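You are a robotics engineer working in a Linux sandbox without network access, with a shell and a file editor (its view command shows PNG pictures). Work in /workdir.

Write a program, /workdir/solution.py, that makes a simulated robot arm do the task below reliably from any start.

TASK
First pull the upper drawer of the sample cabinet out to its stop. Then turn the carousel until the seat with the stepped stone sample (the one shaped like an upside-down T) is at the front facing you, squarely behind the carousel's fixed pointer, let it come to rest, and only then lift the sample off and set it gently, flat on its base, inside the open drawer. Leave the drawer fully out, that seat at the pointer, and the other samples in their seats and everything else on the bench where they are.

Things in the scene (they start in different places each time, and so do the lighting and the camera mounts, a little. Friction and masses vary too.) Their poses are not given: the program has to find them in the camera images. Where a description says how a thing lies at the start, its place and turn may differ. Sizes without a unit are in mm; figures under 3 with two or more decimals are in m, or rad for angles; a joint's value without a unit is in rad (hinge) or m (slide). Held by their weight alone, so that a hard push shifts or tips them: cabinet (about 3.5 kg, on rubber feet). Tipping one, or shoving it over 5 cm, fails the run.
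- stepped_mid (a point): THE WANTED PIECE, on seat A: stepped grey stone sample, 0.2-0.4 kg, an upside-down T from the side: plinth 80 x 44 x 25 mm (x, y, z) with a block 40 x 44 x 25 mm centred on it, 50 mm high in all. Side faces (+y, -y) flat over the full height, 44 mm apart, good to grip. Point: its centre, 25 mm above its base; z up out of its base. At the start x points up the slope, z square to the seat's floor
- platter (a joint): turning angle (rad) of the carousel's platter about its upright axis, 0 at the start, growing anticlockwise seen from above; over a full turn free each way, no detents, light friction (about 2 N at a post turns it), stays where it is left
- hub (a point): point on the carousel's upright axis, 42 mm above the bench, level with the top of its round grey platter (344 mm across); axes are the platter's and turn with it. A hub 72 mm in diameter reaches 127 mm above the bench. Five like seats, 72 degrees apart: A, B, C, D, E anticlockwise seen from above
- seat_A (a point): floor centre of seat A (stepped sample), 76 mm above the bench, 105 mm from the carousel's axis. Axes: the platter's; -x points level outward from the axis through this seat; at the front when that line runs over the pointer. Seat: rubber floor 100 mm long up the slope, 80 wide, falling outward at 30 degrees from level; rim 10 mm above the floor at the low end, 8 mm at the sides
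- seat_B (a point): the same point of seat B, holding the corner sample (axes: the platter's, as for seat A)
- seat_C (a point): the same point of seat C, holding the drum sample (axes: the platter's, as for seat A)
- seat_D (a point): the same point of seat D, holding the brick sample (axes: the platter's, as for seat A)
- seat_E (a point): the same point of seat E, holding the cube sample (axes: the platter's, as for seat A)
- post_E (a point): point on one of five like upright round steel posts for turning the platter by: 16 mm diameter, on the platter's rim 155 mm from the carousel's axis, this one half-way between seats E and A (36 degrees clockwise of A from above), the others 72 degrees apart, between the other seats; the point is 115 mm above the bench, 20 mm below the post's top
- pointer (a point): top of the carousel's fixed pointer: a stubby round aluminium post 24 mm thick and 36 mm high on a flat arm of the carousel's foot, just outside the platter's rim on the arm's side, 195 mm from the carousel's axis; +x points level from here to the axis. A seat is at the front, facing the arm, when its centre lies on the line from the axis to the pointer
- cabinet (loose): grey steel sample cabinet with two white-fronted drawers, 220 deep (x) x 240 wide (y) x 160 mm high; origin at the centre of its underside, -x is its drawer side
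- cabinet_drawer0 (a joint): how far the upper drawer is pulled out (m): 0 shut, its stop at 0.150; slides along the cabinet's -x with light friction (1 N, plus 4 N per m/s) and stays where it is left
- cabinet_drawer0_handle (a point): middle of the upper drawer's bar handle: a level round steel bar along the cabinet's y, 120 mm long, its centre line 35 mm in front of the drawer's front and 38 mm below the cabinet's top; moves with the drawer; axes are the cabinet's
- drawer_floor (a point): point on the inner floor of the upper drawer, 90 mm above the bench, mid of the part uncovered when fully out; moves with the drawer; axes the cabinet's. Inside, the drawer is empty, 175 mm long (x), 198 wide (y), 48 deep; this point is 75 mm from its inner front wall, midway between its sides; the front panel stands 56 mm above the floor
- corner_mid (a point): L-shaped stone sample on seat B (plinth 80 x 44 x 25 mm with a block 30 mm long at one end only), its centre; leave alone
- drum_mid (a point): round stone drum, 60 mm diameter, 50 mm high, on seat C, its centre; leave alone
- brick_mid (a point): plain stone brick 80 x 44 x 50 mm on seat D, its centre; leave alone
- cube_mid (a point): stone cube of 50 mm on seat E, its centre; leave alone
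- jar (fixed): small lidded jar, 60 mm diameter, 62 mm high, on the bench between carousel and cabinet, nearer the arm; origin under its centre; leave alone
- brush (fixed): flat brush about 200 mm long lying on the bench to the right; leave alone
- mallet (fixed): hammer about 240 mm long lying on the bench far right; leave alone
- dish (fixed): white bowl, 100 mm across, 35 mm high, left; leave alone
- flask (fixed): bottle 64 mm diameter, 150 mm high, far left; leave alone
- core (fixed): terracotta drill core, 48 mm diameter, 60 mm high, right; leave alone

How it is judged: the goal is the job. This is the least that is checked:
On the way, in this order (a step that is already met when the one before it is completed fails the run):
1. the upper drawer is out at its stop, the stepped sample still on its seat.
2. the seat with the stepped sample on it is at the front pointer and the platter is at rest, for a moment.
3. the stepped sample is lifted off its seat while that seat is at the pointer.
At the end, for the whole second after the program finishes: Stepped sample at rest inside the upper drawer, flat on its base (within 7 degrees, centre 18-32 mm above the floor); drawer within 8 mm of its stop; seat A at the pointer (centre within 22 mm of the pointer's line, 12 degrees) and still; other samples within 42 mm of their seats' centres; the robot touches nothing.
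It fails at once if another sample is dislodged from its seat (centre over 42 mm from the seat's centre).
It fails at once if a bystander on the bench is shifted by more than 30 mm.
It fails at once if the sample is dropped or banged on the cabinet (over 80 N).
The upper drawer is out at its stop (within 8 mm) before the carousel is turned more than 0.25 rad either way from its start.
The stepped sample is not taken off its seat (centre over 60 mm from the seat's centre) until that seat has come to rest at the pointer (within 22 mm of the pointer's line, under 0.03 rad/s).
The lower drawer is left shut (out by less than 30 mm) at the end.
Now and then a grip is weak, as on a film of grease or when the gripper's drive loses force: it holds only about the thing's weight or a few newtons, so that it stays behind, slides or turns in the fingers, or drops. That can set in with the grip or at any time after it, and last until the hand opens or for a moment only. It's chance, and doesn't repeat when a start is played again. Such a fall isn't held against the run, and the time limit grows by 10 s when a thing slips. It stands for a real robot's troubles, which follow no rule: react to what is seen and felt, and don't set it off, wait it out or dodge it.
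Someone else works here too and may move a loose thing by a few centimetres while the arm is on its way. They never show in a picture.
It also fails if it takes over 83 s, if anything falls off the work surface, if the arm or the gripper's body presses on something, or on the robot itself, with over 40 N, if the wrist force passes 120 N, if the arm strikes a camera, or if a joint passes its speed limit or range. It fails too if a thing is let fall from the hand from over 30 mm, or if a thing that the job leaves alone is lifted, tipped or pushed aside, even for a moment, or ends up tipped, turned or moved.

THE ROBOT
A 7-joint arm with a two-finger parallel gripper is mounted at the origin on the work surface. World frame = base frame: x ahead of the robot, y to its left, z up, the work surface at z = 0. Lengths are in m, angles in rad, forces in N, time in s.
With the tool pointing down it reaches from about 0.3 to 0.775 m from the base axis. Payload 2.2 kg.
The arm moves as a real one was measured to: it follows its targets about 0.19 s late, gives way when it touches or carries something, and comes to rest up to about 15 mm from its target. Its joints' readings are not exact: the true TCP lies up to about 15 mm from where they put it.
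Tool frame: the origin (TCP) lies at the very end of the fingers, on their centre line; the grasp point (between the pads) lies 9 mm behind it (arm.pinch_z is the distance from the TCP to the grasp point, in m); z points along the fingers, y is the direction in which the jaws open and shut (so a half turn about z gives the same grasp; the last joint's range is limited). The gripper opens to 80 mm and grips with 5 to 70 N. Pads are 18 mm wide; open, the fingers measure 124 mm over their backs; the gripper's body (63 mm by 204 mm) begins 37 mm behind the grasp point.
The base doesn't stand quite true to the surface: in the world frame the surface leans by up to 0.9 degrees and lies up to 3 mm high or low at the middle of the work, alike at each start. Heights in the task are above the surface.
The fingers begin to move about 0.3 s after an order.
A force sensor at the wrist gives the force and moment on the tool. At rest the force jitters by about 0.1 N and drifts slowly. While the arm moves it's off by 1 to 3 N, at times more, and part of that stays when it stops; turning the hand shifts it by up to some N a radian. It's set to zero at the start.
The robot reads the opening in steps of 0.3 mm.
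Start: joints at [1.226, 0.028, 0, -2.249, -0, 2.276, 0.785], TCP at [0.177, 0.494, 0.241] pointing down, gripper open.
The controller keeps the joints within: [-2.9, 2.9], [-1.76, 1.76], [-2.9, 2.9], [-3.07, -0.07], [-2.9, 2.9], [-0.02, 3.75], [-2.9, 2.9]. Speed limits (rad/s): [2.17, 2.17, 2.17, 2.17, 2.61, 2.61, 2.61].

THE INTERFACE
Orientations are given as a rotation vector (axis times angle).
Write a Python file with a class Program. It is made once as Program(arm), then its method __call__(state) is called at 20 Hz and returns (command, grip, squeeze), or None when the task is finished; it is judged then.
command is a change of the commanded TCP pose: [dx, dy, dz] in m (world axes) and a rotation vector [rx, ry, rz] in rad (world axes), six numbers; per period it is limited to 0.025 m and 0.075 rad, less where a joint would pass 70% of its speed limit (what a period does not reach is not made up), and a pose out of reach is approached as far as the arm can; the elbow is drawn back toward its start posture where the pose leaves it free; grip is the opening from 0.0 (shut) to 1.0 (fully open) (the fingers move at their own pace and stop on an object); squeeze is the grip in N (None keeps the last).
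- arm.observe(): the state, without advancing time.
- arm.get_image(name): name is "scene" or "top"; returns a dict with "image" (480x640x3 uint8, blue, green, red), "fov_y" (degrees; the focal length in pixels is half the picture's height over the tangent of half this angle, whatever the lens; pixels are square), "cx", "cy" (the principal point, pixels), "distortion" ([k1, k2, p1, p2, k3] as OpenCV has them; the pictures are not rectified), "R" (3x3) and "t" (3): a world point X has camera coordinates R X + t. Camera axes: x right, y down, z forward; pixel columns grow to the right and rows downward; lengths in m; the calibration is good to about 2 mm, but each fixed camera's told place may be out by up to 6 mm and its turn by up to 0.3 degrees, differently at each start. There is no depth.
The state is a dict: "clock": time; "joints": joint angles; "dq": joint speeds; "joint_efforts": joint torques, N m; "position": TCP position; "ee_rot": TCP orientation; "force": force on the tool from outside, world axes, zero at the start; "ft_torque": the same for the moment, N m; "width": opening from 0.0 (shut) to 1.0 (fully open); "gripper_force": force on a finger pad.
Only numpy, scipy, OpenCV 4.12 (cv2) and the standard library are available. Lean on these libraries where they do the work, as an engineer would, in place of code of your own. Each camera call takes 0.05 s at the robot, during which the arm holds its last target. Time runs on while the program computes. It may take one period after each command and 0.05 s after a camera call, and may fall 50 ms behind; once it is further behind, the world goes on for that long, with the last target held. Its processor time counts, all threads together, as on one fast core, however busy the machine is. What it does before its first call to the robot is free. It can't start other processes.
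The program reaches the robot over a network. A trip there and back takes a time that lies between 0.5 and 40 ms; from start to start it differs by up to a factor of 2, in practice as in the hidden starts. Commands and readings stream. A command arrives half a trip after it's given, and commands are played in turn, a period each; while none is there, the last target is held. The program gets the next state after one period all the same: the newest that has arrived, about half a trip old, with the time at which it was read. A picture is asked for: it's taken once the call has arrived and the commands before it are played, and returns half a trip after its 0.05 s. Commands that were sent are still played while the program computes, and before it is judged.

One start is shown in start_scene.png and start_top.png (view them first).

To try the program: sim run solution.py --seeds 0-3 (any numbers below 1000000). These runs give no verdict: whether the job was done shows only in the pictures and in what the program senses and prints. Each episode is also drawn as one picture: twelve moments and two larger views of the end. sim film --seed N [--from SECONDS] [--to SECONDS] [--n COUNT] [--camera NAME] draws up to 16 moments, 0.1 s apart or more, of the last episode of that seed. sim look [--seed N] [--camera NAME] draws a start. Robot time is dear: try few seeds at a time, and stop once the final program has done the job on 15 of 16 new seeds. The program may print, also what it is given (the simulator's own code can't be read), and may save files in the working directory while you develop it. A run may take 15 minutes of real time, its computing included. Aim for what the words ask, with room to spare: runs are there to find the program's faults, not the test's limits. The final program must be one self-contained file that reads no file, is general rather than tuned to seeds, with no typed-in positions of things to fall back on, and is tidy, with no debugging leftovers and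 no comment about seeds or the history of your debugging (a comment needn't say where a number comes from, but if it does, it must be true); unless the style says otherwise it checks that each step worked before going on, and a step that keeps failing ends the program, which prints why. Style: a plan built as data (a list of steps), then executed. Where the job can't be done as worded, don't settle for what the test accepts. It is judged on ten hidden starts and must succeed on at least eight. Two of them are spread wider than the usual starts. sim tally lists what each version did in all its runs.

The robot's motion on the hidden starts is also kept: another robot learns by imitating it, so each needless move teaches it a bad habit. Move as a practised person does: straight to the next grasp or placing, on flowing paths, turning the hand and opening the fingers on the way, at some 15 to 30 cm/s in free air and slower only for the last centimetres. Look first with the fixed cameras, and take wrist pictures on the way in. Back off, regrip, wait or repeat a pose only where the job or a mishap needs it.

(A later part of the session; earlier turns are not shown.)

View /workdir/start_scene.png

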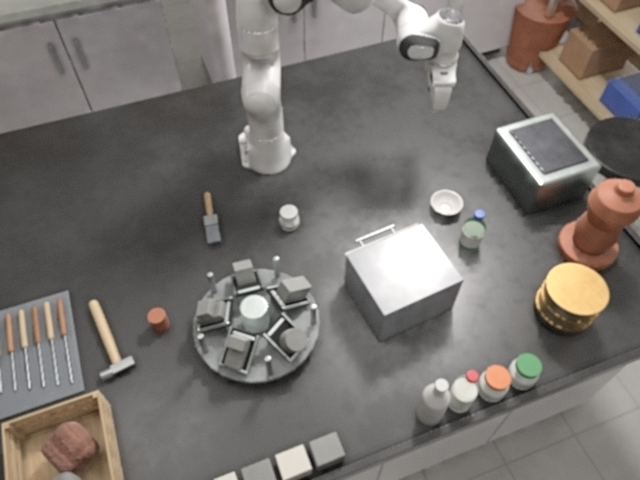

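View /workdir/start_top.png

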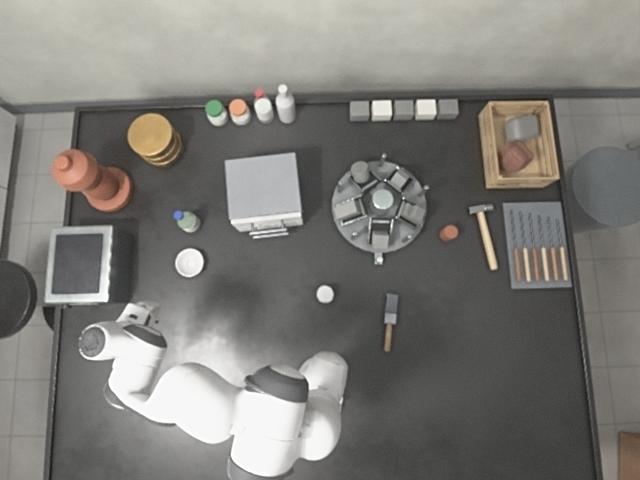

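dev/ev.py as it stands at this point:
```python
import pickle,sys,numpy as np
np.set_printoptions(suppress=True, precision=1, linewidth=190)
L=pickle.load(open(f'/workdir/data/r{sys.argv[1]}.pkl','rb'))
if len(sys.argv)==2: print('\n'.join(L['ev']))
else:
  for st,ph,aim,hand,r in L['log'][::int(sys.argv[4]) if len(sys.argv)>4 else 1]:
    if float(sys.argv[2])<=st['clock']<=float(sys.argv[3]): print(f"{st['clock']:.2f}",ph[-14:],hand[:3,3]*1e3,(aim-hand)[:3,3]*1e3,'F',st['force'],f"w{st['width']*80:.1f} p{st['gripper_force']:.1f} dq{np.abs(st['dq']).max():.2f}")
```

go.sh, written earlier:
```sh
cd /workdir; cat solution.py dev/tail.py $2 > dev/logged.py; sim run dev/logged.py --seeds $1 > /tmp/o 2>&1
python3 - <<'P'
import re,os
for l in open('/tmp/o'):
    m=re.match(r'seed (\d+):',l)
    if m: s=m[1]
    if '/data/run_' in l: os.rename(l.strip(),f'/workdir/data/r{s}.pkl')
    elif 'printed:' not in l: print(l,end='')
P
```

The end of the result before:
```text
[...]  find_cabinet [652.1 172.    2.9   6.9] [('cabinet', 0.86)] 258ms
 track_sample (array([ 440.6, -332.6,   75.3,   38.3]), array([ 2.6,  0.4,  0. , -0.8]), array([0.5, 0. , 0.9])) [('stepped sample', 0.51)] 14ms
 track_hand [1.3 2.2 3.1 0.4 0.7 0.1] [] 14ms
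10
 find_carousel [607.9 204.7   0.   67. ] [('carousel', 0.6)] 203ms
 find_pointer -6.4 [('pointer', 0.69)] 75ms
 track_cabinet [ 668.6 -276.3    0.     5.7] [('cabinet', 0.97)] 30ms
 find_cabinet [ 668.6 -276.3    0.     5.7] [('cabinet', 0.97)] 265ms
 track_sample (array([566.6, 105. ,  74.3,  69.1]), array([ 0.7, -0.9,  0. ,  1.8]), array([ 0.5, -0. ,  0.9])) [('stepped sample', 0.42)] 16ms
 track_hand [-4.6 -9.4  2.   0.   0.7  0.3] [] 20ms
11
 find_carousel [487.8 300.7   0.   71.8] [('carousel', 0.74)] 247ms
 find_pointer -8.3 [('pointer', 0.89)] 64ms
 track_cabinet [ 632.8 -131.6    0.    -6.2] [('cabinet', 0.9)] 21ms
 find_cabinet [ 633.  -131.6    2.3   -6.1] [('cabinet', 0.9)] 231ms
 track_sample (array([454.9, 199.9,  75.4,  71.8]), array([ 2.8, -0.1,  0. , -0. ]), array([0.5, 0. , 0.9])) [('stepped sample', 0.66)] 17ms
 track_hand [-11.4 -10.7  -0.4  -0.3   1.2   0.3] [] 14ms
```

```bash
cd /workdir; bash dev/go.sh 3; python3 dev/ev.py 3
```

```text
seed 3: ran (23.67 s, 0.28 s of it while the program computed)
  peaks (forces smoothed over 0.04 s; joint_speed as a share of its limit): {'wrist_N': 11.85, 'joint_speed': 0.67}; upsets: ['cabinet was moved 25 mm at 2.5 s']
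    Done: the sample is in the open drawer and its seat is at the pointer.
seed 3 drawn, picture: /workdir/pics/film_15_3.png
1 run
 0.00 == survey/look_now hand [178.2 494.2 250.8  70.2] F [0. 0. 0.] w 80.0 pad 0.0
 0.17 find_carousel [ 511.5 -288.2    0.    65.4] [('carousel', 0.74)] 248ms
 0.17 find_pointer 2.0 [('pointer', 0.78)] 64ms
 0.17 track_cabinet [658.1 193.7   0.   -6.1] [('cabinet', 0.92)] 28ms
 0.17 find_cabinet [658.5 193.2   1.9  -6.1] [('cabinet', 0.92)] 248ms
 0.17 track_sample (array([ 465.5, -388.4,   73. ,   65.4]), array([-2.,  0., -0., -0.]), array([0.5, 0. , 0.9])) [('stepped sample', 0.64)] 13ms
 0.17 track_hand [ 1.5 -1.6 -2.2 -0.3  0.5  0.3] [] 16ms
 0.66 == grasp_handle/approach hand [178.8 493.6 250.   70.3] F [0. 0. 0.] w 80.0 pad 0.0
 2.03 track_hand [1.7 1.7 2.  0.1 0.5 0.5] [] 18ms
 2.03 track_cabinet [658.5 193.2   1.9  -6.1] [('cabinet', 0.92)] 24ms
 2.71 track_hand [ 2.8  1.1  0.2 -0.2  0.3 -0.2] [] 16ms
 2.71 track_cabinet [645.6 214.4   1.9  -5.9] [('cabinet', 0.93)] 39ms
 3.76 == grasp_handle/grip hand [500.5 227.6 125.7  88.9] F [-0.1  0.1 -0.1] w 27.9 pad 0.0
 4.36 == pull_drawer hand [505.1 230.1 119.5  89.1] F [-1.5 -1.8 -0.8] w 10.3 pad 20.0
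 5.76 == pull_drawer/halt hand [354.2 246.  118.7  85.9] F [11.5 -0.5 -5.3] w 10.3 pad 20.0
 5.86 == pull_drawer/release hand [354.3 245.9 118.9  85.8] F [ 6.9  1.1 -6.2] w 10.3 pad 20.0
 6.03 track_cabinet [645.7 214.4   1.9  -5.9] [('cabinet', 0.93)] 27ms
 6.03 track_drawer 150.0 [('drawer', 0.67)] 12ms
 6.38 == grasp_post/approach hand [353.1 247.7 119.2  85.9] F [ 0.1  0.1 -0.3] w 21.4 pad 0.0
 9.17 track_hand [ 6.   8.7 -3.   0.5 -0.1 -0.5] [] 16ms
10.07 == grasp_post/grip hand [ 376.8 -368.7  120.8   29.3] F [ 0.2  0.2 -0.6] w 42.0 pad 0.0
10.77 == turn_carousel hand [ 380.1 -368.2  114.5   29.3] F [-0.4  0.4 -0.1] w 15.6 pad 20.0
12.47 == turn_carousel/release hand [ 385.1 -203.1  112.9  -32.4] F [  4.   -6.1 -10.5] w 15.6 pad 20.0
12.97 == grasp_sample/approach hand [ 388.4 -196.1  114.2  -33.4] F [ 0.3 -0.4 -0.6] w 30.4 pad 0.0
13.90 track_hand [ 3.7  7.  -3.3  0.3  0.5 -0.4] [] 16ms
13.90 track_platter 0.3 [('platter', 0.77)] 22ms
14.90 == grasp_sample/grip hand [ 381.7 -288.9  107.     1.5] F [-0.3 -0.7 -0.7] w 69.9 pad 0.0
15.60 == place_sample/approach hand [ 384.7 -295.8  100.1    1.4] F [-0.   0.1 -3.1] w 43.5 pad 40.0
17.98 track_hand [-0.9  3.7 -2.9  0.3  0.6 -0.2] [] 16ms
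17.98 track_cabinet [645.9 214.    1.9  -5.7] [('cabinet', 0.98)] 16ms
17.98 track_drawer 149.5 [('drawer', 0.69)] 6ms
19.18 == place_sample hand [480.3 233.2 137.8  -6.6] F [-0.2 -1.  -3.1] w 43.5 pad 40.0
20.08 == place_sample/halt hand [478.3 229.1 119.1  -5.7] F [-2.1 -1.8  4.2] w 43.5 pad 40.0
20.18 == place_sample/release hand [479.  228.9 119.1  -5.6] F [-1.  -1.8  3.9] w 43.5 pad 40.0
20.68 == check_result/follow hand [478.9 229.3 118.6  -5.5] F [-0.2 -0.6 -0.4] w 58.3 pad 0.0
21.93 == check_result/look_now hand [479.3 229.  240.3  -5.6] F [-0.1 -0.5  0.2] w 67.4 pad 0.0
22.12 track_cabinet [645.8 214.    1.9  -5.7] [('cabinet', 0.97)] 23ms
22.12 track_drawer 149.1 [('drawer', 0.66)] 7ms
22.12 track_platter 0.3 [('platter', 0.8)] 17ms
22.12 track_sample (array([484.6, 227.4,  91.9,  -5.3]), array([ 7.4, -2.5,  0. ,  0.4]), array([0., 0., 1.])) [('stepped sample', 0.47)] 15ms
22.37 ==  hand [479.3 229.1 242.   -5.6] F [ 0.2 -0.3 -0.5] w 67.4 pad 0.0
```

View /workdir/pics/film_15_3.png

```bash
cd /workdir; python3 dev/ev.py 3 0 23 2
```

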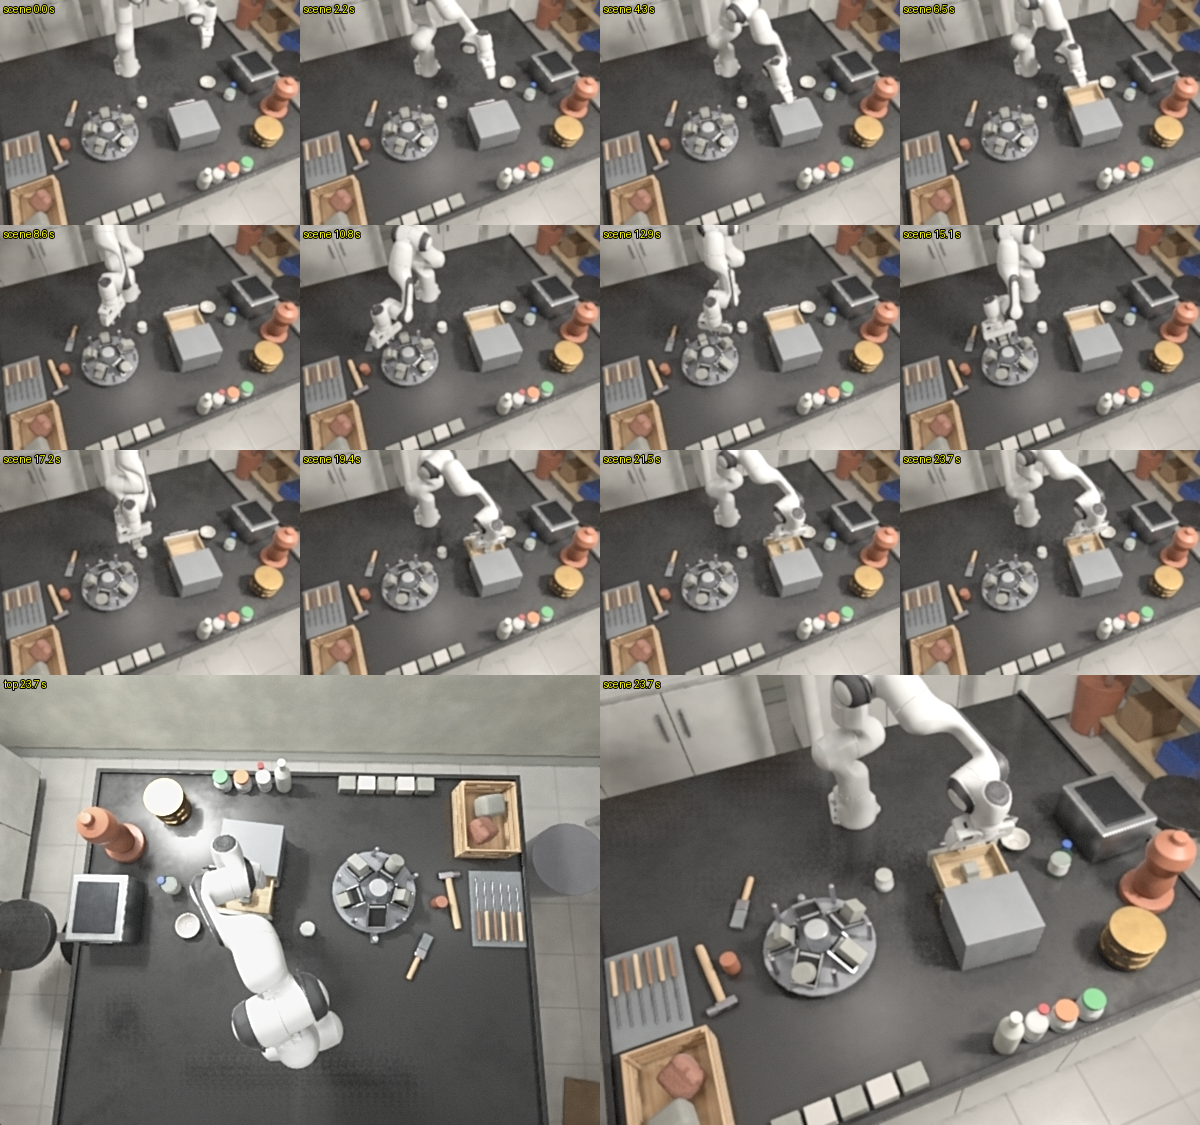

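```text
0.00 urvey/look_now [178.2 494.2 250.8] [ 0. -0. -0.] F [0. 0. 0.] w80.0 p0.0 dq0.00
0.23 urvey/look_now [178.2 494.2 250.8] [ 0. -0. -0.] F [-0.1 -0.3 -0.2] w80.0 p0.0 dq0.00
0.47 urvey/look_now [178.3 494.2 250.8] [-0.  0.  0.] F [ 0.2 -0.2  0.2] w80.0 p0.0 dq0.00
0.71 andle/approach [179.1 493.3 249.5] [ 2.8 -2.8  0.9] F [ 0.1 -0.1 -0. ] w80.0 p0.0 dq0.00
0.81 andle/approach [179.6 492.9 248.9] [ 10.8 -11.2   0.6] F [-0.3  0.  -0.3] w80.0 p0.0 dq0.01
0.91 andle/approach [181.2 492.2 248.7] [ 22.6 -24.2  -0.6] F [-0.7  0.4 -0.2] w80.0 p0.0 dq0.05
1.01 andle/approach [186.8 489.  247.9] [ 35.3 -39.8  -1.7] F [-0.9  1.  -0.4] w80.0 p0.0 dq0.13
1.11 andle/approach [198.2 479.9 246. ] [ 43.4 -50.7  -1.9] F [-0.6  0.8 -0.5] w80.0 p0.0 dq0.31
1.21 andle/approach [216.5 465.1 243.8] [ 44.6 -56.   -1.7] F [-0.7  0.4 -0.4] w80.0 p0.0 dq0.44
1.31 andle/approach [239.1 445.8 241.6] [ 41.5 -56.7  -1.5] F [ 0.4  0.3 -0. ] w78.4 p0.0 dq0.50
1.41 andle/approach [262.1 424.2 239.6] [ 37.9 -55.1  -1.5] F [ 0.9 -0.2 -0.9] w70.1 p0.0 dq0.51
1.51 andle/approach [283.7 402.1 237.8] [ 35.8 -53.   -1.8] F [-0.2 -0.8 -1. ] w60.3 p0.0 dq0.49
1.61 andle/approach [303.7 380.4 236.2] [ 35.3 -51.3  -2.2] F [-0.4 -0.6  1.1] w50.3 p0.0 dq0.51
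1.71 andle/approach [322.7 359.3 234.6] [ 35.7 -50.2  -2.6] F [ 0.7 -0.1  0.4] w40.5 p0.0 dq0.58
1.81 andle/approach [341.6 338.6 232.9] [ 36.3 -49.4  -3. ] F [ 0.4 -0.6 -0.6] w30.9 p0.0 dq0.63
1.97 andle/approach [380.9 293.3 228.5] [ 16.6 -24.2  -0.7] F [ 1.2 -1.3 -0.2] w28.2 p0.0 dq0.59
2.13 andle/approach [391.1 282.3 229.7] [ 25.9 -33.1  -4. ] F [-0.2 -1.3 -0.3] w27.9 p0.0 dq0.30
2.23 andle/approach [399.9 273.9 230.8] [ 37.1 -43.8  -9.6] F [-0.7  1.   0.3] w27.9 p0.0 dq0.51
2.33 andle/approach [413.3 259.2 231.4] [ 43.2 -45.2 -18.3] F [-0.3  1.5  0.1] w27.9 p0.0 dq0.75
2.43 andle/approach [431.1 237.9 229.7] [ 42.2 -34.4 -28.6] F [-0.2 -0.4  1.4] w27.9 p0.0 dq0.96
2.53 andle/approach [458.  206.5 220. ] [ 27.4  -7.1 -33.3] F [-0.1 -1.3  1.1] w27.9 p0.0 dq1.41
2.76 andle/approach [472.2 192.5 202.6] [ 20.9   7.6 -29.7] F [ 0.3 -0.8 -0.3] w27.9 p0.0 dq0.93
2.86 andle/approach [476.7 192.  194.8] [ 16.6  15.9 -32.8] F [ 0.2 -0.8 -0.1] w27.9 p0.0 dq1.14
2.96 andle/approach [480.9 196.1 188.4] [ 10.8  21.6 -33.9] F [ 0.3 -0.9  0.1] w27.9 p0.0 dq1.32
3.06 andle/approach [484.  204.1 179.7] [  7.3  17.8 -28.9] F [-0.4 -0.8  0.1] w27.9 p0.0 dq0.93
3.16 andle/approach [485.3 213.9 168.7] [  5.8   9.7 -19.5] F [-0.6  0.4 -0.5] w27.9 p0.0 dq0.68
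3.26 andle/approach [486.6 221.2 157.9] [  7.    4.3 -15.4] F [-0.   0.3 -0.5] w27.9 p0.0 dq0.38
3.36 andle/approach [488.8 224.8 149.4] [  7.3   1.9 -12.9] F [-0.3 -0.3 -0.6] w27.9 p0.0 dq0.30
3.46 andle/approach [491.8 226.5 142.3] [  6.3   1.2 -10.6] F [-0.5  0.1 -0.3] w27.9 p0.0 dq0.27
3.56 andle/approach [495.1 227.  136. ] [ 4.6  1.4 -8. ] F [-0.4  0.2  0. ] w27.9 p0.0 dq0.23
3.66 andle/approach [498.1 227.3 130.4] [ 2.9  1.7 -5.4] F [-0.2 -0.2 -0.1] w27.9 p0.0 dq0.20
3.76 sp_handle/grip [500.5 227.6 125.7] [ 1.   1.6 -1.8] F [-0.1  0.1 -0.1] w27.9 p0.0 dq0.16
3.86 sp_handle/grip [502.3 228.2 122. ] [-0.9  1.   1.8] F [-0.5  0.3 -0.5] w27.9 p0.0 dq0.12
3.96 sp_handle/grip [503.7 228.5 119.6] [-2.3  0.7  4.2] F [ 0.1  0.  -0.3] w27.9 p0.0 dq0.10
4.06 sp_handle/grip [504.4 228.7 118.8] [-3.   0.5  5.1] F [-0.  -0.1 -0.2] w27.9 p0.0 dq0.10
4.16 sp_handle/grip [504.7 229.1 119. ] [-3.3  0.   4.9] F [-0.1 -0.2 -0.1] w22.6 p0.0 dq0.10
4.26 sp_handle/grip [504.8 229.9 119.2] [-3.4 -0.8  4.6] F [-0.  -0.  -0.1] w13.3 p0.0 dq0.10
4.36 pull_drawer [505.1 230.1 119.5] [-1.7  0.2  0. ] F [-1.5 -1.8 -0.8] w10.3 p20.0 dq0.09
4.46 pull_drawer [505.2 230.1 119.5] [-10.5   1.1   0. ] F [-1.8 -1.9 -0.8] w10.3 p20.0 dq0.09
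4.56 pull_drawer [505.  230.2 119.4] [-26.1   2.6   0.2] F [ 0.3 -2.2  0.3] w10.3 p20.0 dq0.08
4.66 pull_drawer [503.7 230.3 119.3] [-44.6   4.6   0.2] F [ 1.7 -0.9  1.9] w10.3 p20.0 dq0.12
4.76 pull_drawer [497.2 231.1 119.2] [-58.    5.8   0.3] F [ 2.3 -1.9  1.6] w10.3 p20.0 dq0.25
4.86 pull_drawer [484.2 232.6 119.1] [-64.    6.3   0.4] F [ 2.2 -2.9  3.4] w10.3 p20.1 dq0.60
4.96 pull_drawer [465.7 234.5 119. ] [-60.9   5.9   0.5] F [ 1.7 -4.4  3.2] w10.3 p20.0 dq0.95
5.06 pull_drawer [443.8 236.8 119. ] [-51.1   4.9   0.6] F [ 2.4 -5.7  1.5] w10.3 p20.0 dq0.96
5.16 pull_drawer [421.5 239.1 118.9] [-38.3   3.6   0.6] F [ 1.4 -5.7  1.1] w10.3 p20.0 dq0.82
5.26 pull_drawer [401.2 241.2 118.8] [-25.7   2.3   0.7] F [ 1.3 -5.   1. ] w10.3 p20.0 dq0.73
5.36 pull_drawer [384.6 242.9 118.7] [-15.1   1.2   0.8] F [ 0.5 -3.5  1.3] w10.3 p20.0 dq0.58
5.46 pull_drawer [372.1 244.2 118.7] [-7.4  0.4  0.8] F [ 0.5 -2.3 -0.1] w10.3 p20.0 dq0.41
5.56 pull_drawer [363.4 245.1 118.8] [-2.5 -0.1  0.7] F [ 1.1 -0.8 -1.5] w10.3 p20.0 dq0.30
5.66 pull_drawer [357.8 245.6 118.8] [ 0.2 -0.4  0.7] F [ 0.7 -0.1 -1.7] w10.3 p20.0 dq0.20
5.76 ll_drawer/halt [354.2 246.  118.7] [ 4.9 -0.9  0.8] F [11.5 -0.5 -5.3] w10.3 p20.0 dq0.10
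5.86 drawer/release [354.3 245.9 118.9] [-0.  0.  0.] F [ 6.9  1.1 -6.2] w10.3 p20.0 dq0.04
6.08 drawer/release [354.3 245.9 118.9] [-0.  0.  0.] F [ 5.4  1.3 -5. ] w10.3 p20.0 dq0.05
6.18 drawer/release [354.3 245.9 118.9] [-0.   0.   0.1] F [ 5.5  1.1 -4.2] w10.3 p20.0 dq0.05
6.28 drawer/release [354.1 246.2 118.9] [ 0.2 -0.2  0. ] F [ 0.4 -0.3 -0.4] w13.1 p0.0 dq0.09
6.38 _post/approach [353.1 247.7 119.2] [-0.4 -0.2  1.7] F [ 0.1  0.1 -0.3] w21.4 p0.0 dq0.09
6.48 _post/approach [352.1 248.8 119.6] [-1.2 -2.5  9.8] F [-0.2  0.   0. ] w23.9 p0.0 dq0.08
6.58 _post/approach [351.4 249.2 120.5] [-3.7 -4.8 24.2] F [-0.1  0.2 -0.3] w24.4 p0.0 dq0.18
6.68 _post/approach [350.5 249.1 124. ] [-6.6 -7.8 39.4] F [-0.4  0.4 -1. ] w24.4 p0.0 dq0.32
6.78 _post/approach [349.3 248.7 132.8] [ -7.6 -15.3  42.5] F [ 0.4  0.1 -1.5] w24.4 p0.0 dq0.53
6.88 _post/approach [348.1 247.6 147.7] [ -7.5 -28.5  36.7] F [-0.1  0.5 -1.1] w24.4 p0.0 dq0.64
6.98 _post/approach [347.1 242.8 164.6] [ -6.4 -46.2  26.6] F [ 0.4  1.1 -0. ] w24.4 p0.0 dq0.70
7.08 _post/approach [345.8 231.6 179.5] [ -4.  -62.9  15. ] F [0.3 1.1 0.3] w29.7 p0.0 dq0.71
7.18 _post/approach [345.2 212.  190.5] [ -1.7 -71.2   4.5] F [-0.5  1.4  0.2] w38.7 p0.0 dq0.69
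7.28 _post/approach [346.  184.1 197.4] [ -0.7 -71.2  -2.4] F [0.4 0.1 0.3] w41.7 p0.0 dq0.63
7.38 _post/approach [347.1 152.3 200.6] [  0.  -67.3  -5.6] F [-0.1 -0.1 -0.2] w42.0 p0.0 dq0.56
7.48 _post/approach [347.4 120.6 201.5] [  1.5 -63.6  -6.5] F [ 0.4 -0.1  0.1] w42.0 p0.0 dq0.58
7.58 _post/approach [347.4  90.9 201.7] [  3.4 -61.9  -6.7] F [ 0.  -0.5 -0.5] w42.0 p0.0 dq0.57
7.68 _post/approach [347.6  62.7 202. ] [  5.  -61.6  -7. ] F [-1.  -0.5 -0.3] w42.0 p0.0 dq0.56
7.78 _post/approach [347.9  35.1 202.3] [  6.5 -61.9  -7.3] F [-0.3 -1.   0.3] w42.0 p0.0 dq0.55
7.88 _post/approach [347.1   8.  201.6] [  9.1 -62.7  -6.6] F [-0.2 -0.6  0.7] w42.0 p0.0 dq0.52
7.98 _post/approach [346.6 -18.9 201.6] [ 11.5 -63.8  -6.6] F [-0.8 -0.3 -0.1] w42.0 p0.0 dq0.47
8.08 _post/approach [346.7 -45.4 203.5] [ 13.2 -65.2  -8.5] F [ 0.5  0.2 -0.1] w42.0 p0.0 dq0.41
8.18 _post/approach [347.4 -72.1 205.9] [ 14.3 -66.5 -10.9] F [-0.3 -0.9 -0.1] w42.0 p0.0 dq0.36
8.28 _post/approach [348.6 -99.5 207.6] [ 14.9 -67.  -12.6] F [-0.4  0.3  0.5] w42.0 p0.0 dq0.35
8.38 _post/approach [ 350.  -128.   208.4] [ 15.3 -66.5 -13.4] F [-0.6 -0.8  1.2] w42.0 p0.0 dq0.41
8.48 _post/approach [ 351.6 -156.6  208.4] [ 15.6 -65.8 -13.4] F [ 0.3 -0.3  0.2] w42.0 p0.0 dq0.50
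8.58 _post/approach [ 353.5 -184.9  208. ] [ 15.4 -65.4 -13. ] F [ 0.3 -0.2  0.2] w42.0 p0.0 dq0.59
8.68 _post/approach [ 355.9 -213.2  207.2] [ 14.9 -65.1 -12.3] F [ 0.3 -0.2  0.4] w42.0 p0.0 dq0.66
8.78 _post/approach [ 358.4 -241.6  206.4] [ 14.1 -63.6 -12.8] F [-0.5 -0.1 -0.2] w42.0 p0.0 dq0.71
8.88 _post/approach [ 360.9 -269.8  205.7] [ 13.1 -58.2 -15.7] F [ 0.1 -1.1 -0.4] w42.0 p0.0 dq0.75
8.98 _post/approach [ 364.7 -315.4  203.2] [ 10.5 -31.1 -19.8] F [ 1.6 -1.2 -0.1] w42.0 p0.0 dq0.76
9.22 _post/approach [ 368.4 -344.6  194. ] [  7.6 -14.2 -20.4] F [-0.2 -1.   0. ] w42.0 p0.0 dq0.51
9.32 _post/approach [ 371.8 -350.6  186.2] [  4.6 -13.3 -24.9] F [-0.2 -0.7 -0.3] w42.0 p0.0 dq0.40
9.42 _post/approach [ 374.2 -356.8  178.5] [  2.1  -7.4 -28.1] F [-0.3  0.   0.4] w42.0 p0.0 dq0.41
9.52 _post/approach [ 374.5 -363.3  169. ] [  1.8  -0.9 -27.3] F [ 0.2 -1.1  0.4] w42.0 p0.0 dq0.38
9.62 _post/approach [ 373.9 -367.   157.7] [  2.5   2.8 -22.9] F [-0.2 -0.9  0.1] w42.0 p0.0 dq0.34
9.72 _post/approach [ 374.  -368.7  146.3] [  2.4   4.5 -16.9] F [ 0.1 -0.8 -0.3] w42.0 p0.0 dq0.31
9.82 _post/approach [ 374.4 -368.9  136.2] [  1.9   4.7 -11.2] F [ 0.3 -0.2 -0.5] w42.0 p0.0 dq0.29
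9.92 _post/approach [ 375.3 -368.7  128.4] [ 1.1  4.5 -6.7] F [ 0.1 -0.3 -0.4] w42.0 p0.0 dq0.26
10.02 _post/approach [ 376.3 -368.7  122.8] [ 0.1  4.4 -2.8] F [ 0.1  0.2 -0.6] w42.0 p0.0 dq0.24
10.12 rasp_post/grip [ 377.2 -368.8  119.1] [-0.8  4.6  0.9] F [-0.1 -0.1 -0.7] w42.0 p0.0 dq0.22
10.22 rasp_post/grip [ 378.  -369.   117.1] [-1.7  4.7  2.9] F [ 0.  -0.5 -0.5] w42.0 p0.0 dq0.18
10.32 rasp_post/grip [ 378.8 -369.1  116.3] [-2.5  4.9  3.7] F [-0.1 -0.6 -0.3] w42.0 p0.0 dq0.16
10.42 rasp_post/grip [ 379.6 -369.2  115.7] [-3.2  5.   4.3] F [-0.4 -0.6 -0.5] w40.5 p0.0 dq0.14
10.52 rasp_post/grip [ 380.2 -369.1  115. ] [-3.9  4.9  5. ] F [-0.3 -0.4 -0.1] w31.9 p0.0 dq0.13
10.62 rasp_post/grip [ 380.3 -368.4  114.4] [-3.9  4.2  5.6] F [-1.6  0.1  0.6] w22.4 p0.7 dq0.12
10.72 rasp_post/grip [ 380.1 -368.2  114.4] [-3.7  3.9  5.6] F [-2.9  0.7  4.6] w15.6 p20.0 dq0.12
10.82 turn_carousel [ 380.1 -368.2  114.5] [-2.5  4.6  0.2] F [ 0.5 -0.1 -2. ] w15.6 p20.0 dq0.12
10.92 turn_carousel [ 380.  -368.2  114.5] [-7.8 15.6  0.6] F [ 1.1 -0.9 -3.1] w15.6 p20.0 dq0.10
11.02 turn_carousel [ 379.8 -367.6  114.4] [-13.2  29.9   1.1] F [ 1.9 -1.9 -1.9] w15.6 p20.0 dq0.43
11.12 turn_carousel [ 377.2 -362.9  114.3] [-14.9  40.6   1.7] F [ 2.5 -1.4 -2.7] w15.6 p20.0 dq0.85
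11.22 turn_carousel [ 372.5 -352.9  114.2] [-12.9  46.4   2.3] F [ 0.4 -1.7 -1. ] w15.6 p20.0 dq1.13
11.32 turn_carousel [ 367.1 -338.7  114.1] [-8.6 48.2  2.9] F [-1.2 -2.  -2.5] w15.6 p20.0 dq1.31
11.42 turn_carousel [ 362.6 -321.9  113.9] [-3.7 47.3  3.6] F [ 0.1 -2.6 -3.2] w15.6 p20.0 dq1.45
11.52 turn_carousel [ 359.9 -303.8  113.7] [ 1.  45.1  4.3] F [ 0.1 -3.  -4.2] w15.6 p20.0 dq1.54
11.62 turn_carousel [ 359.4 -285.6  113.6] [ 4.8 41.6  4.9] F [ 1.  -4.2 -5.5] w15.6 p20.0 dq1.56
11.72 turn_carousel [ 360.9 -267.6  113.4] [ 7.  35.1  5.5] F [ 1.1 -3.8 -6.5] w15.6 p20.0 dq1.53
11.82 turn_carousel [ 364.2 -250.7  113.2] [ 7.2 27.1  6. ] F [ 1.9 -4.5 -8.3] w15.6 p20.0 dq1.37
11.92 turn_carousel [ 368.5 -236.2  113.1] [ 6.  19.4  6.3] F [ 3.7 -4.3 -7.4] w15.6 p20.0 dq1.13
12.02 turn_carousel [ 372.9 -225.2  113. ] [ 4.3 13.8  6.6] F [ 3.2 -4.8 -7.5] w15.6 p20.0 dq0.89
12.12 turn_carousel [ 376.6 -217.6  112.9] [ 3.  10.4  6.8] F [ 2.7 -4.4 -6.1] w15.6 p20.0 dq0.68
12.22 turn_carousel [ 379.4 -212.4  112.9] [2.1 8.4 7. ] F [ 1.4 -4.7 -5.4] w15.6 p20.0 dq0.52
12.32 turn_carousel [ 381.9 -208.2  112.9] [1.2 6.8 7.1] F [ 2.1 -4.5 -5.6] w15.6 p20.0 dq0.41
12.42 turn_carousel [ 384.1 -204.6  112.9] [-1.   3.2  7.1] F [ 3.5 -5.1 -7.9] w15.6 p20.0 dq0.33
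12.52 rousel/release [ 385.9 -201.9  112.9] [-2.9  0.5  7.1] F [  4.2  -5.9 -10.1] w15.6 p20.0 dq0.19
12.62 rousel/release [ 386.8 -200.5  112.9] [-3.8 -0.9  7.1] F [ 4.2 -5.9 -9.9] w15.6 p20.0 dq0.08
12.72 rousel/release [ 387.1 -200.1  112.9] [-4.1 -1.3  7.1] F [ 3.7 -5.9 -9.7] w15.6 p20.0 dq0.04
12.82 rousel/release [ 387.1 -199.9  112.9] [-4.1 -1.5  7.1] F [-0.2 -1.2 -0.6] w17.1 p0.0 dq0.07
12.92 rousel/release [ 388.  -197.4  113.7] [-4.9 -4.1  6.3] F [ 0.5 -0.3 -0.5] w25.4 p0.0 dq0.08
13.02 ample/approach [ 388.7 -195.   114.7] [-0.2 -1.   4.8] F [ 0.2 -0.3 -0.3] w33.7 p0.0 dq0.06
13.12 ample/approach [ 388.9 -193.9  115.9] [-0.3 -2.1 15.9] F [-0.5 -0.3 -0.7] w35.5 p0.0 dq0.05
13.22 ample/approach [ 389.5 -194.1  118.5] [-0.9 -2.1 31. ] F [-0.3 -0.7 -0.7] w35.5 p0.0 dq0.11
13.32 ample/approach [ 389.6 -194.3  124.7] [-2.2 -7.1 36.9] F [-0.5 -1.  -0.8] w35.7 p0.0 dq0.29
13.42 ample/approach [ 389.4 -194.3  136.5] [ -4.8 -17.8  33.1] F [-0.5 -0.5 -0.5] w35.7 p0.0 dq0.40
13.52 ample/approach [ 390.2 -197.   151.8] [ -9.9 -31.9  22.2] F [ 0.1 -0.2 -0.8] w35.7 p0.0 dq0.40
13.62 ample/approach [ 390.6 -205.   166.5] [-14.6 -40.3   8.5] F [ 0.7 -0.2 -0.2] w37.2 p0.0 dq0.90
13.72 ample/approach [ 381.8 -231.4  181.8] [ -9.7 -29.7  -8. ] F [-0.2 -0.2  0.2] w45.5 p0.0 dq1.42
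13.95 ample/approach [ 369.8 -255.   184.3] [ -0.6 -22.7 -15.6] F [-0.8 -1.2  0.2] w67.6 p0.0 dq1.02
14.05 ample/approach [ 365.6 -261.4  183.8] [  3.2 -26.9 -24.6] F [-0.9  0.2  0.2] w69.6 p0.0 dq1.08
14.15 ample/approach [ 364.  -267.1  183. ] [  6.8 -25.1 -35.8] F [-0.7 -0.2  0.6] w69.9 p0.0 dq1.55
14.25 ample/approach [ 363.2 -273.6  178.7] [ 10.3 -18.7 -42.1] F [-0.3 -0.8  0.4] w69.9 p0.0 dq1.74
14.35 ample/approach [ 362.4 -278.   168.7] [ 13.4 -14.2 -40.4] F [ 0.2 -0.7  0.1] w69.9 p0.0 dq1.60
14.45 ample/approach [ 362.5 -280.9  155.4] [ 15.1 -11.2 -33.6] F [-1.  -0.2 -0.4] w69.9 p0.0 dq1.20
14.55 ample/approach [ 365.8 -282.6  142. ] [ 13.2  -9.5 -25.4] F [-0.6 -0.6 -0.5] w69.9 p0.0 dq0.81
14.65 ample/approach [ 371.2 -283.8  129.7] [  8.8  -8.3 -17.3] F [ 0.1 -0.9 -0.3] w69.9 p0.0 dq0.56
14.75 ample/approach [ 376.4 -285.4  119. ] [ 4.5 -6.6 -9.9] F [ 0.1  0.4 -0.4] w69.9 p0.0 dq0.40
14.85 ample/approach [ 380.3 -287.6  110.5] [ 1.  -4.3 -2.8] F [-0.2 -0.9 -0.1] w69.9 p0.0 dq0.30
14.95 sp_sample/grip [ 382.7 -290.   104.2] [-1.4 -1.9  3.5] F [ 0.1 -0.2 -0.5] w69.9 p0.0 dq0.22
15.05 sp_sample/grip [ 383.9 -292.2  100.4] [-2.6  0.2  7.2] F [-0.3 -1.1 -0.7] w69.9 p0.0 dq0.19
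15.15 sp_sample/grip [ 384.3 -293.8   99.3] [-3.   1.9  8.4] F [ 0.3 -0.4 -0.1] w69.9 p0.0 dq0.16
15.25 sp_sample/grip [ 384.4 -294.9   99.6] [-3.1  3.   8.1] F [-0.1 -0.4  0.1] w68.4 p0.0 dq0.13
15.35 sp_sample/grip [ 384.5 -295.6   99.7] [-3.2  3.6  7.9] F [ 0.  -0.4 -0.2] w60.1 p0.0 dq0.11
15.45 sp_sample/grip [ 384.5 -295.8   99.8] [-3.2  3.8  7.8] F [-0.2 -0.4 -0.1] w50.3 p0.1 dq0.09
15.55 sp_sample/grip [ 384.8 -295.6  100.2] [-3.5  3.6  7.5] F [-0.  -0.3 -2.7] w43.5 p40.0 dq0.08
15.65 ample/approach [ 384.4 -296.2  100.1] [-1.1  0.4  5.1] F [ 0.5 -0.1 -2.6] w43.5 p40.0 dq0.09
15.75 ample/approach [ 383.9 -297.5  100.7] [-3.6  1.6 16.4] F [ 0.3 -0.3 -3.1] w43.5 p40.0 dq0.12
15.85 ample/approach [ 383.5 -299.8  103.2] [-8.2  3.6 32.5] F [-0.2 -0.4 -3.8] w43.5 p40.0 dq0.32
15.95 ample/approach [ 383.3 -302.3  109.9] [-14.6   5.9  51. ] F [ 0.3 -0.5 -3.7] w43.5 p40.0 dq0.56
16.05 ample/approach [ 382.6 -303.9  122.5] [-18.7  11.1  59.9] F [-0.2 -0.5 -4.9] w43.5 p40.0 dq0.84
16.15 ample/approach [ 380.4 -304.9  142.5] [-18.3  21.3  55. ] F [ 0.3 -0.6 -4. ] w43.5 p40.0 dq0.94
16.25 ample/approach [ 376.8 -303.9  167.5] [-14.3  34.7  41. ] F [ 0.4 -1.6 -1.7] w43.5 p40.0 dq0.79
16.35 ample/approach [ 372.2 -297.9  191.4] [-6.8 49.5 24.7] F [-0.3 -2.1 -2.2] w43.5 p40.0 dq0.78
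16.45 ample/approach [ 368.8 -284.7  210.2] [ 1.9 63.1  9.5] F [-0.9 -1.7 -1.7] w43.5 p40.0 dq0.71
16.55 ample/approach [ 368.6 -263.   222.6] [ 8.4 68.7 -2.6] F [-0.3 -2.  -2. ] w43.5 p40.0 dq0.85
16.65 ample/approach [ 371.3 -234.7  229. ] [12.1 67.7 -9. ] F [-0.9 -1.3 -1.5] w43.5 p40.0 dq0.94
16.75 ample/approach [ 375.7 -203.5  230.7] [ 14.1  63.8 -10.7] F [ 0.3 -1.  -2.6] w43.5 p40.0 dq0.98
16.85 ample/approach [ 380.6 -172.1  230. ] [ 15.6  59.7 -10. ] F [ 0.2  0.2 -3.6] w43.5 p40.0 dq0.97
16.95 ample/approach [ 385.5 -142.2  228.8] [17.  57.  -8.8] F [-0.4  0.6 -2.4] w43.5 p40.0 dq0.94
17.05 ample/approach [ 389.6 -113.8  227.7] [19.3 55.9 -7.7] F [ 0.3  0.2 -2. ] w43.5 p40.0 dq0.90
17.15 ample/approach [392.5 -86.2 226.4] [22.8 55.5 -6.4] F [ 0.2  0.3 -3.7] w43.5 p40.0 dq0.87
17.25 ample/approach [395.6 -59.1 227.2] [26.1 55.7 -7.2] F [ 0.1 -1.2 -4.2] w43.5 p40.0 dq0.84
17.35 ample/approach [399.1 -32.4 229.7] [28.9 56.3 -9.7] F [ 0.1 -0.9 -2.8] w43.5 p40.0 dq0.82
17.45 ample/approach [403.7  -5.8 232.2] [ 30.7  57.  -12.2] F [-0.  -0.7 -3.5] w43.5 p40.0 dq0.80
17.55 ample/approach [409.3  20.7 233.7] [ 31.4  57.7 -13.7] F [-0.7 -0.6 -2.6] w43.5 p40.0 dq0.78
17.65 ample/approach [415.9  47.2 234. ] [ 31.2  58.5 -14. ] F [ 0.2 -0.9 -2.9] w43.5 p40.0 dq0.76
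17.75 ample/approach [423.4  73.7 233.4] [ 30.1  59.3 -13.4] F [ 0.5 -0.9 -2.6] w43.5 p40.0 dq0.74
17.92 ample/approach [442.1 132.3 229.6] [ 17.7  27.9 -10. ] F [ 0.2  1.3 -2.8] w43.5 p40.0 dq0.61
18.08 ample/approach [445.5 146.  226.9] [ 20.3  39.5 -10.1] F [ 0.1  0.5 -2.8] w43.5 p40.0 dq0.40
18.18 ample/approach [449.5 157.8 224.7] [ 21.6  49.3 -14.1] F [ 0.3 -2.5 -3.2] w43.5 p40.0 dq0.44
18.28 ample/approach [455.8 176.  223.3] [ 19.2  46.7 -23.4] F [ 0.7 -1.1 -2.4] w43.5 p40.0 dq0.54
18.38 ample/approach [462.7 199.1 220.2] [ 14.2  30.6 -33. ] F [ 0.2 -0.4 -1.5] w43.5 p40.0 dq0.56
18.48 ample/approach [467.5 220.7 212.7] [  9.6  10.1 -38.3] F [ 0.6  1.6 -1.6] w43.5 p40.0 dq0.55
18.58 ample/approach [469.4 234.3 200.8] [  7.7  -3.5 -36.5] F [ 0.4  1.3 -2.7] w43.5 p40.0 dq0.47
18.68 ample/approach [470.7 238.6 186.2] [  6.5  -7.9 -30. ] F [-0.3  0.9 -3.2] w43.5 p40.0 dq0.38
18.78 ample/approach [473.1 237.7 171.4] [  4.   -7.  -21.5] F [-0.  -0.1 -3.4] w43.5 p40.0 dq0.30
18.88 ample/approach [475.6 235.1 158.3] [  1.5  -4.3 -13.6] F [ 0.2 -0.3 -3.8] w43.5 p40.0 dq0.23
18.98 ample/approach [477.7 233.  148.4] [-0.5 -2.3 -7.7] F [-0.2 -0.5 -3.1] w43.5 p40.0 dq0.18
19.08 ample/approach [479.2 232.5 141.8] [-2.  -1.8 -4.2] F [ 0.1 -0.7 -3.3] w43.5 p40.0 dq0.14
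19.18 place_sample [480.3 233.2 137.8] [-3.1 -2.4 -2.2] F [-0.2 -1.  -3.1] w43.5 p40.0 dq0.14
19.28 place_sample [481.2 234.1 135.5] [-4.  -3.4 -2.4] F [-0.2 -0.7 -2.9] w43.5 p40.0 dq0.13
19.38 place_sample [481.9 234.8 134.3] [-4.7 -4.1 -3.6] F [ 0.  -0.7 -2.7] w43.5 p40.0 dq0.12
19.48 place_sample [482.3 234.9 132.9] [-5.1 -4.1 -4.8] F [ 0.2 -0.6 -2.8] w43.5 p40.0 dq0.11
19.58 place_sample [482.  234.4 130.9] [-4.8 -3.6 -5.3] F [ 0.2 -0.3 -2.8] w43.5 p40.0 dq0.10
19.68 place_sample [481.2 233.3 128.4] [-4.1 -2.5 -5.3] F [ 0.3 -0.1 -2.4] w43.5 p40.0 dq0.10
19.78 place_sample [480.3 231.9 125.7] [-3.2 -1.2 -5.1] F [ 0.3 -1.  -2.8] w43.5 p40.0 dq0.09
19.88 place_sample [479.4 230.6 123.3] [-2.2  0.2 -5.1] F [ 0.1 -0.2 -2.8] w43.5 p40.0 dq0.09
19.98 place_sample [478.6 229.5 121. ] [-1.5  1.2 -5.4] F [-0.2 -0.1 -2.5] w43.5 p40.0 dq0.08
20.08 ce_sample/halt [478.3 229.1 119.1] [-1.1  1.7 -2.8] F [-2.1 -1.8  4.2] w43.5 p40.0 dq0.06
20.18 sample/release [479.  228.9 119.1] [0. 0. 0.] F [-1.  -1.8  3.9] w43.5 p40.0 dq0.07
20.28 sample/release [479.3 228.8 119.1] [-0.3  0.1 -0.1] F [-0.8 -1.2  2. ] w43.5 p40.0 dq0.06
20.38 sample/release [479.3 228.8 119.1] [-0.3  0.1 -0.1] F [-1.3 -1.3  2.1] w43.5 p40.0 dq0.07
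20.48 sample/release [479.3 228.8 119.1] [-0.3  0.1 -0.1] F [-1.5 -1.5  2.3] w43.5 p40.0 dq0.07
20.58 sample/release [479.1 229.  118.9] [-0.1 -0.1  0.2] F [ 0.  -0.5  0.1] w49.0 p0.0 dq0.08
20.68 _result/follow [478.9 229.3 118.6] [0.  0.  1.7] F [-0.2 -0.6 -0.4] w58.3 p0.0 dq0.07
20.78 _result/follow [478.7 229.5 118.3] [ 0.2 -0.2 10.8] F [-0.2 -0.7 -0.2] w66.1 p0.0 dq0.06
20.88 _result/follow [478.6 229.6 118.2] [ 0.3 -0.3 26.6] F [-0.1 -0.3 -0.7] w67.4 p0.0 dq0.05
20.98 _result/follow [479.4 230.1 120.6] [-0.5 -0.8 45.4] F [-0.2 -0.4 -1.2] w67.4 p0.0 dq0.10
21.08 _result/follow [481.4 230.8 128.7] [-2.5 -1.5 54.9] F [-0.6 -0.5 -1.5] w67.4 p0.0 dq0.22
21.18 _result/follow [482.5 231.  144.8] [-3.6 -1.7 53. ] F [ 0.8  0.1 -1.1] w67.4 p0.0 dq0.43
21.28 _result/follow [483.5 231.  166.1] [-4.6 -1.7 42.8] F [-0.2  0.  -0.3] w67.4 p0.0 dq0.48
21.38 _result/follow [483.5 230.9 187.8] [-4.7 -1.6 29.9] F [-0.3 -0.3  0.2] w67.4 p0.0 dq0.43
21.48 _result/follow [482.6 230.5 206.2] [-3.8 -1.2 18.6] F [0.7 0.2 0.3] w67.4 p0.0 dq0.34
21.58 _result/follow [481.3 230.1 219.6] [-2.4 -0.8 10.7] F [-0.2 -0.3  0.8] w67.4 p0.0 dq0.24
21.68 _result/follow [480.1 229.7 228.4] [-1.2 -0.4  6.3] F [-0.1 -0.3  0.5] w67.4 p0.0 dq0.18
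21.78 _result/follow [479.4 229.4 233.8] [-0.6 -0.1  4.3] F [ 0.1 -0.3 -0. ] w67.4 p0.0 dq0.14
21.88 _result/follow [479.2 229.2 237.4] [-0.3  0.1  2.6] F [ 0.3 -0.2 -0.2] w67.4 p0.0 dq0.11
22.05 esult/look_now [479.5 229.1 241.9] [-0.6  0.2 -1.9] F [ 0.2 -0.3 -0.5] w67.4 p0.0 dq0.06
22.22 esult/look_now [479.5 229.2 242.1] [-0.7  0.2 -2.1] F [-0.2 -0.5 -0.5] w67.4 p0.0 dq0.02
22.32 esult/look_now [479.4 229.2 242.1] [-0.5  0.2 -2.1] F [ 0.1 -0.5 -0.3] w67.4 p0.0 dq0.03
```

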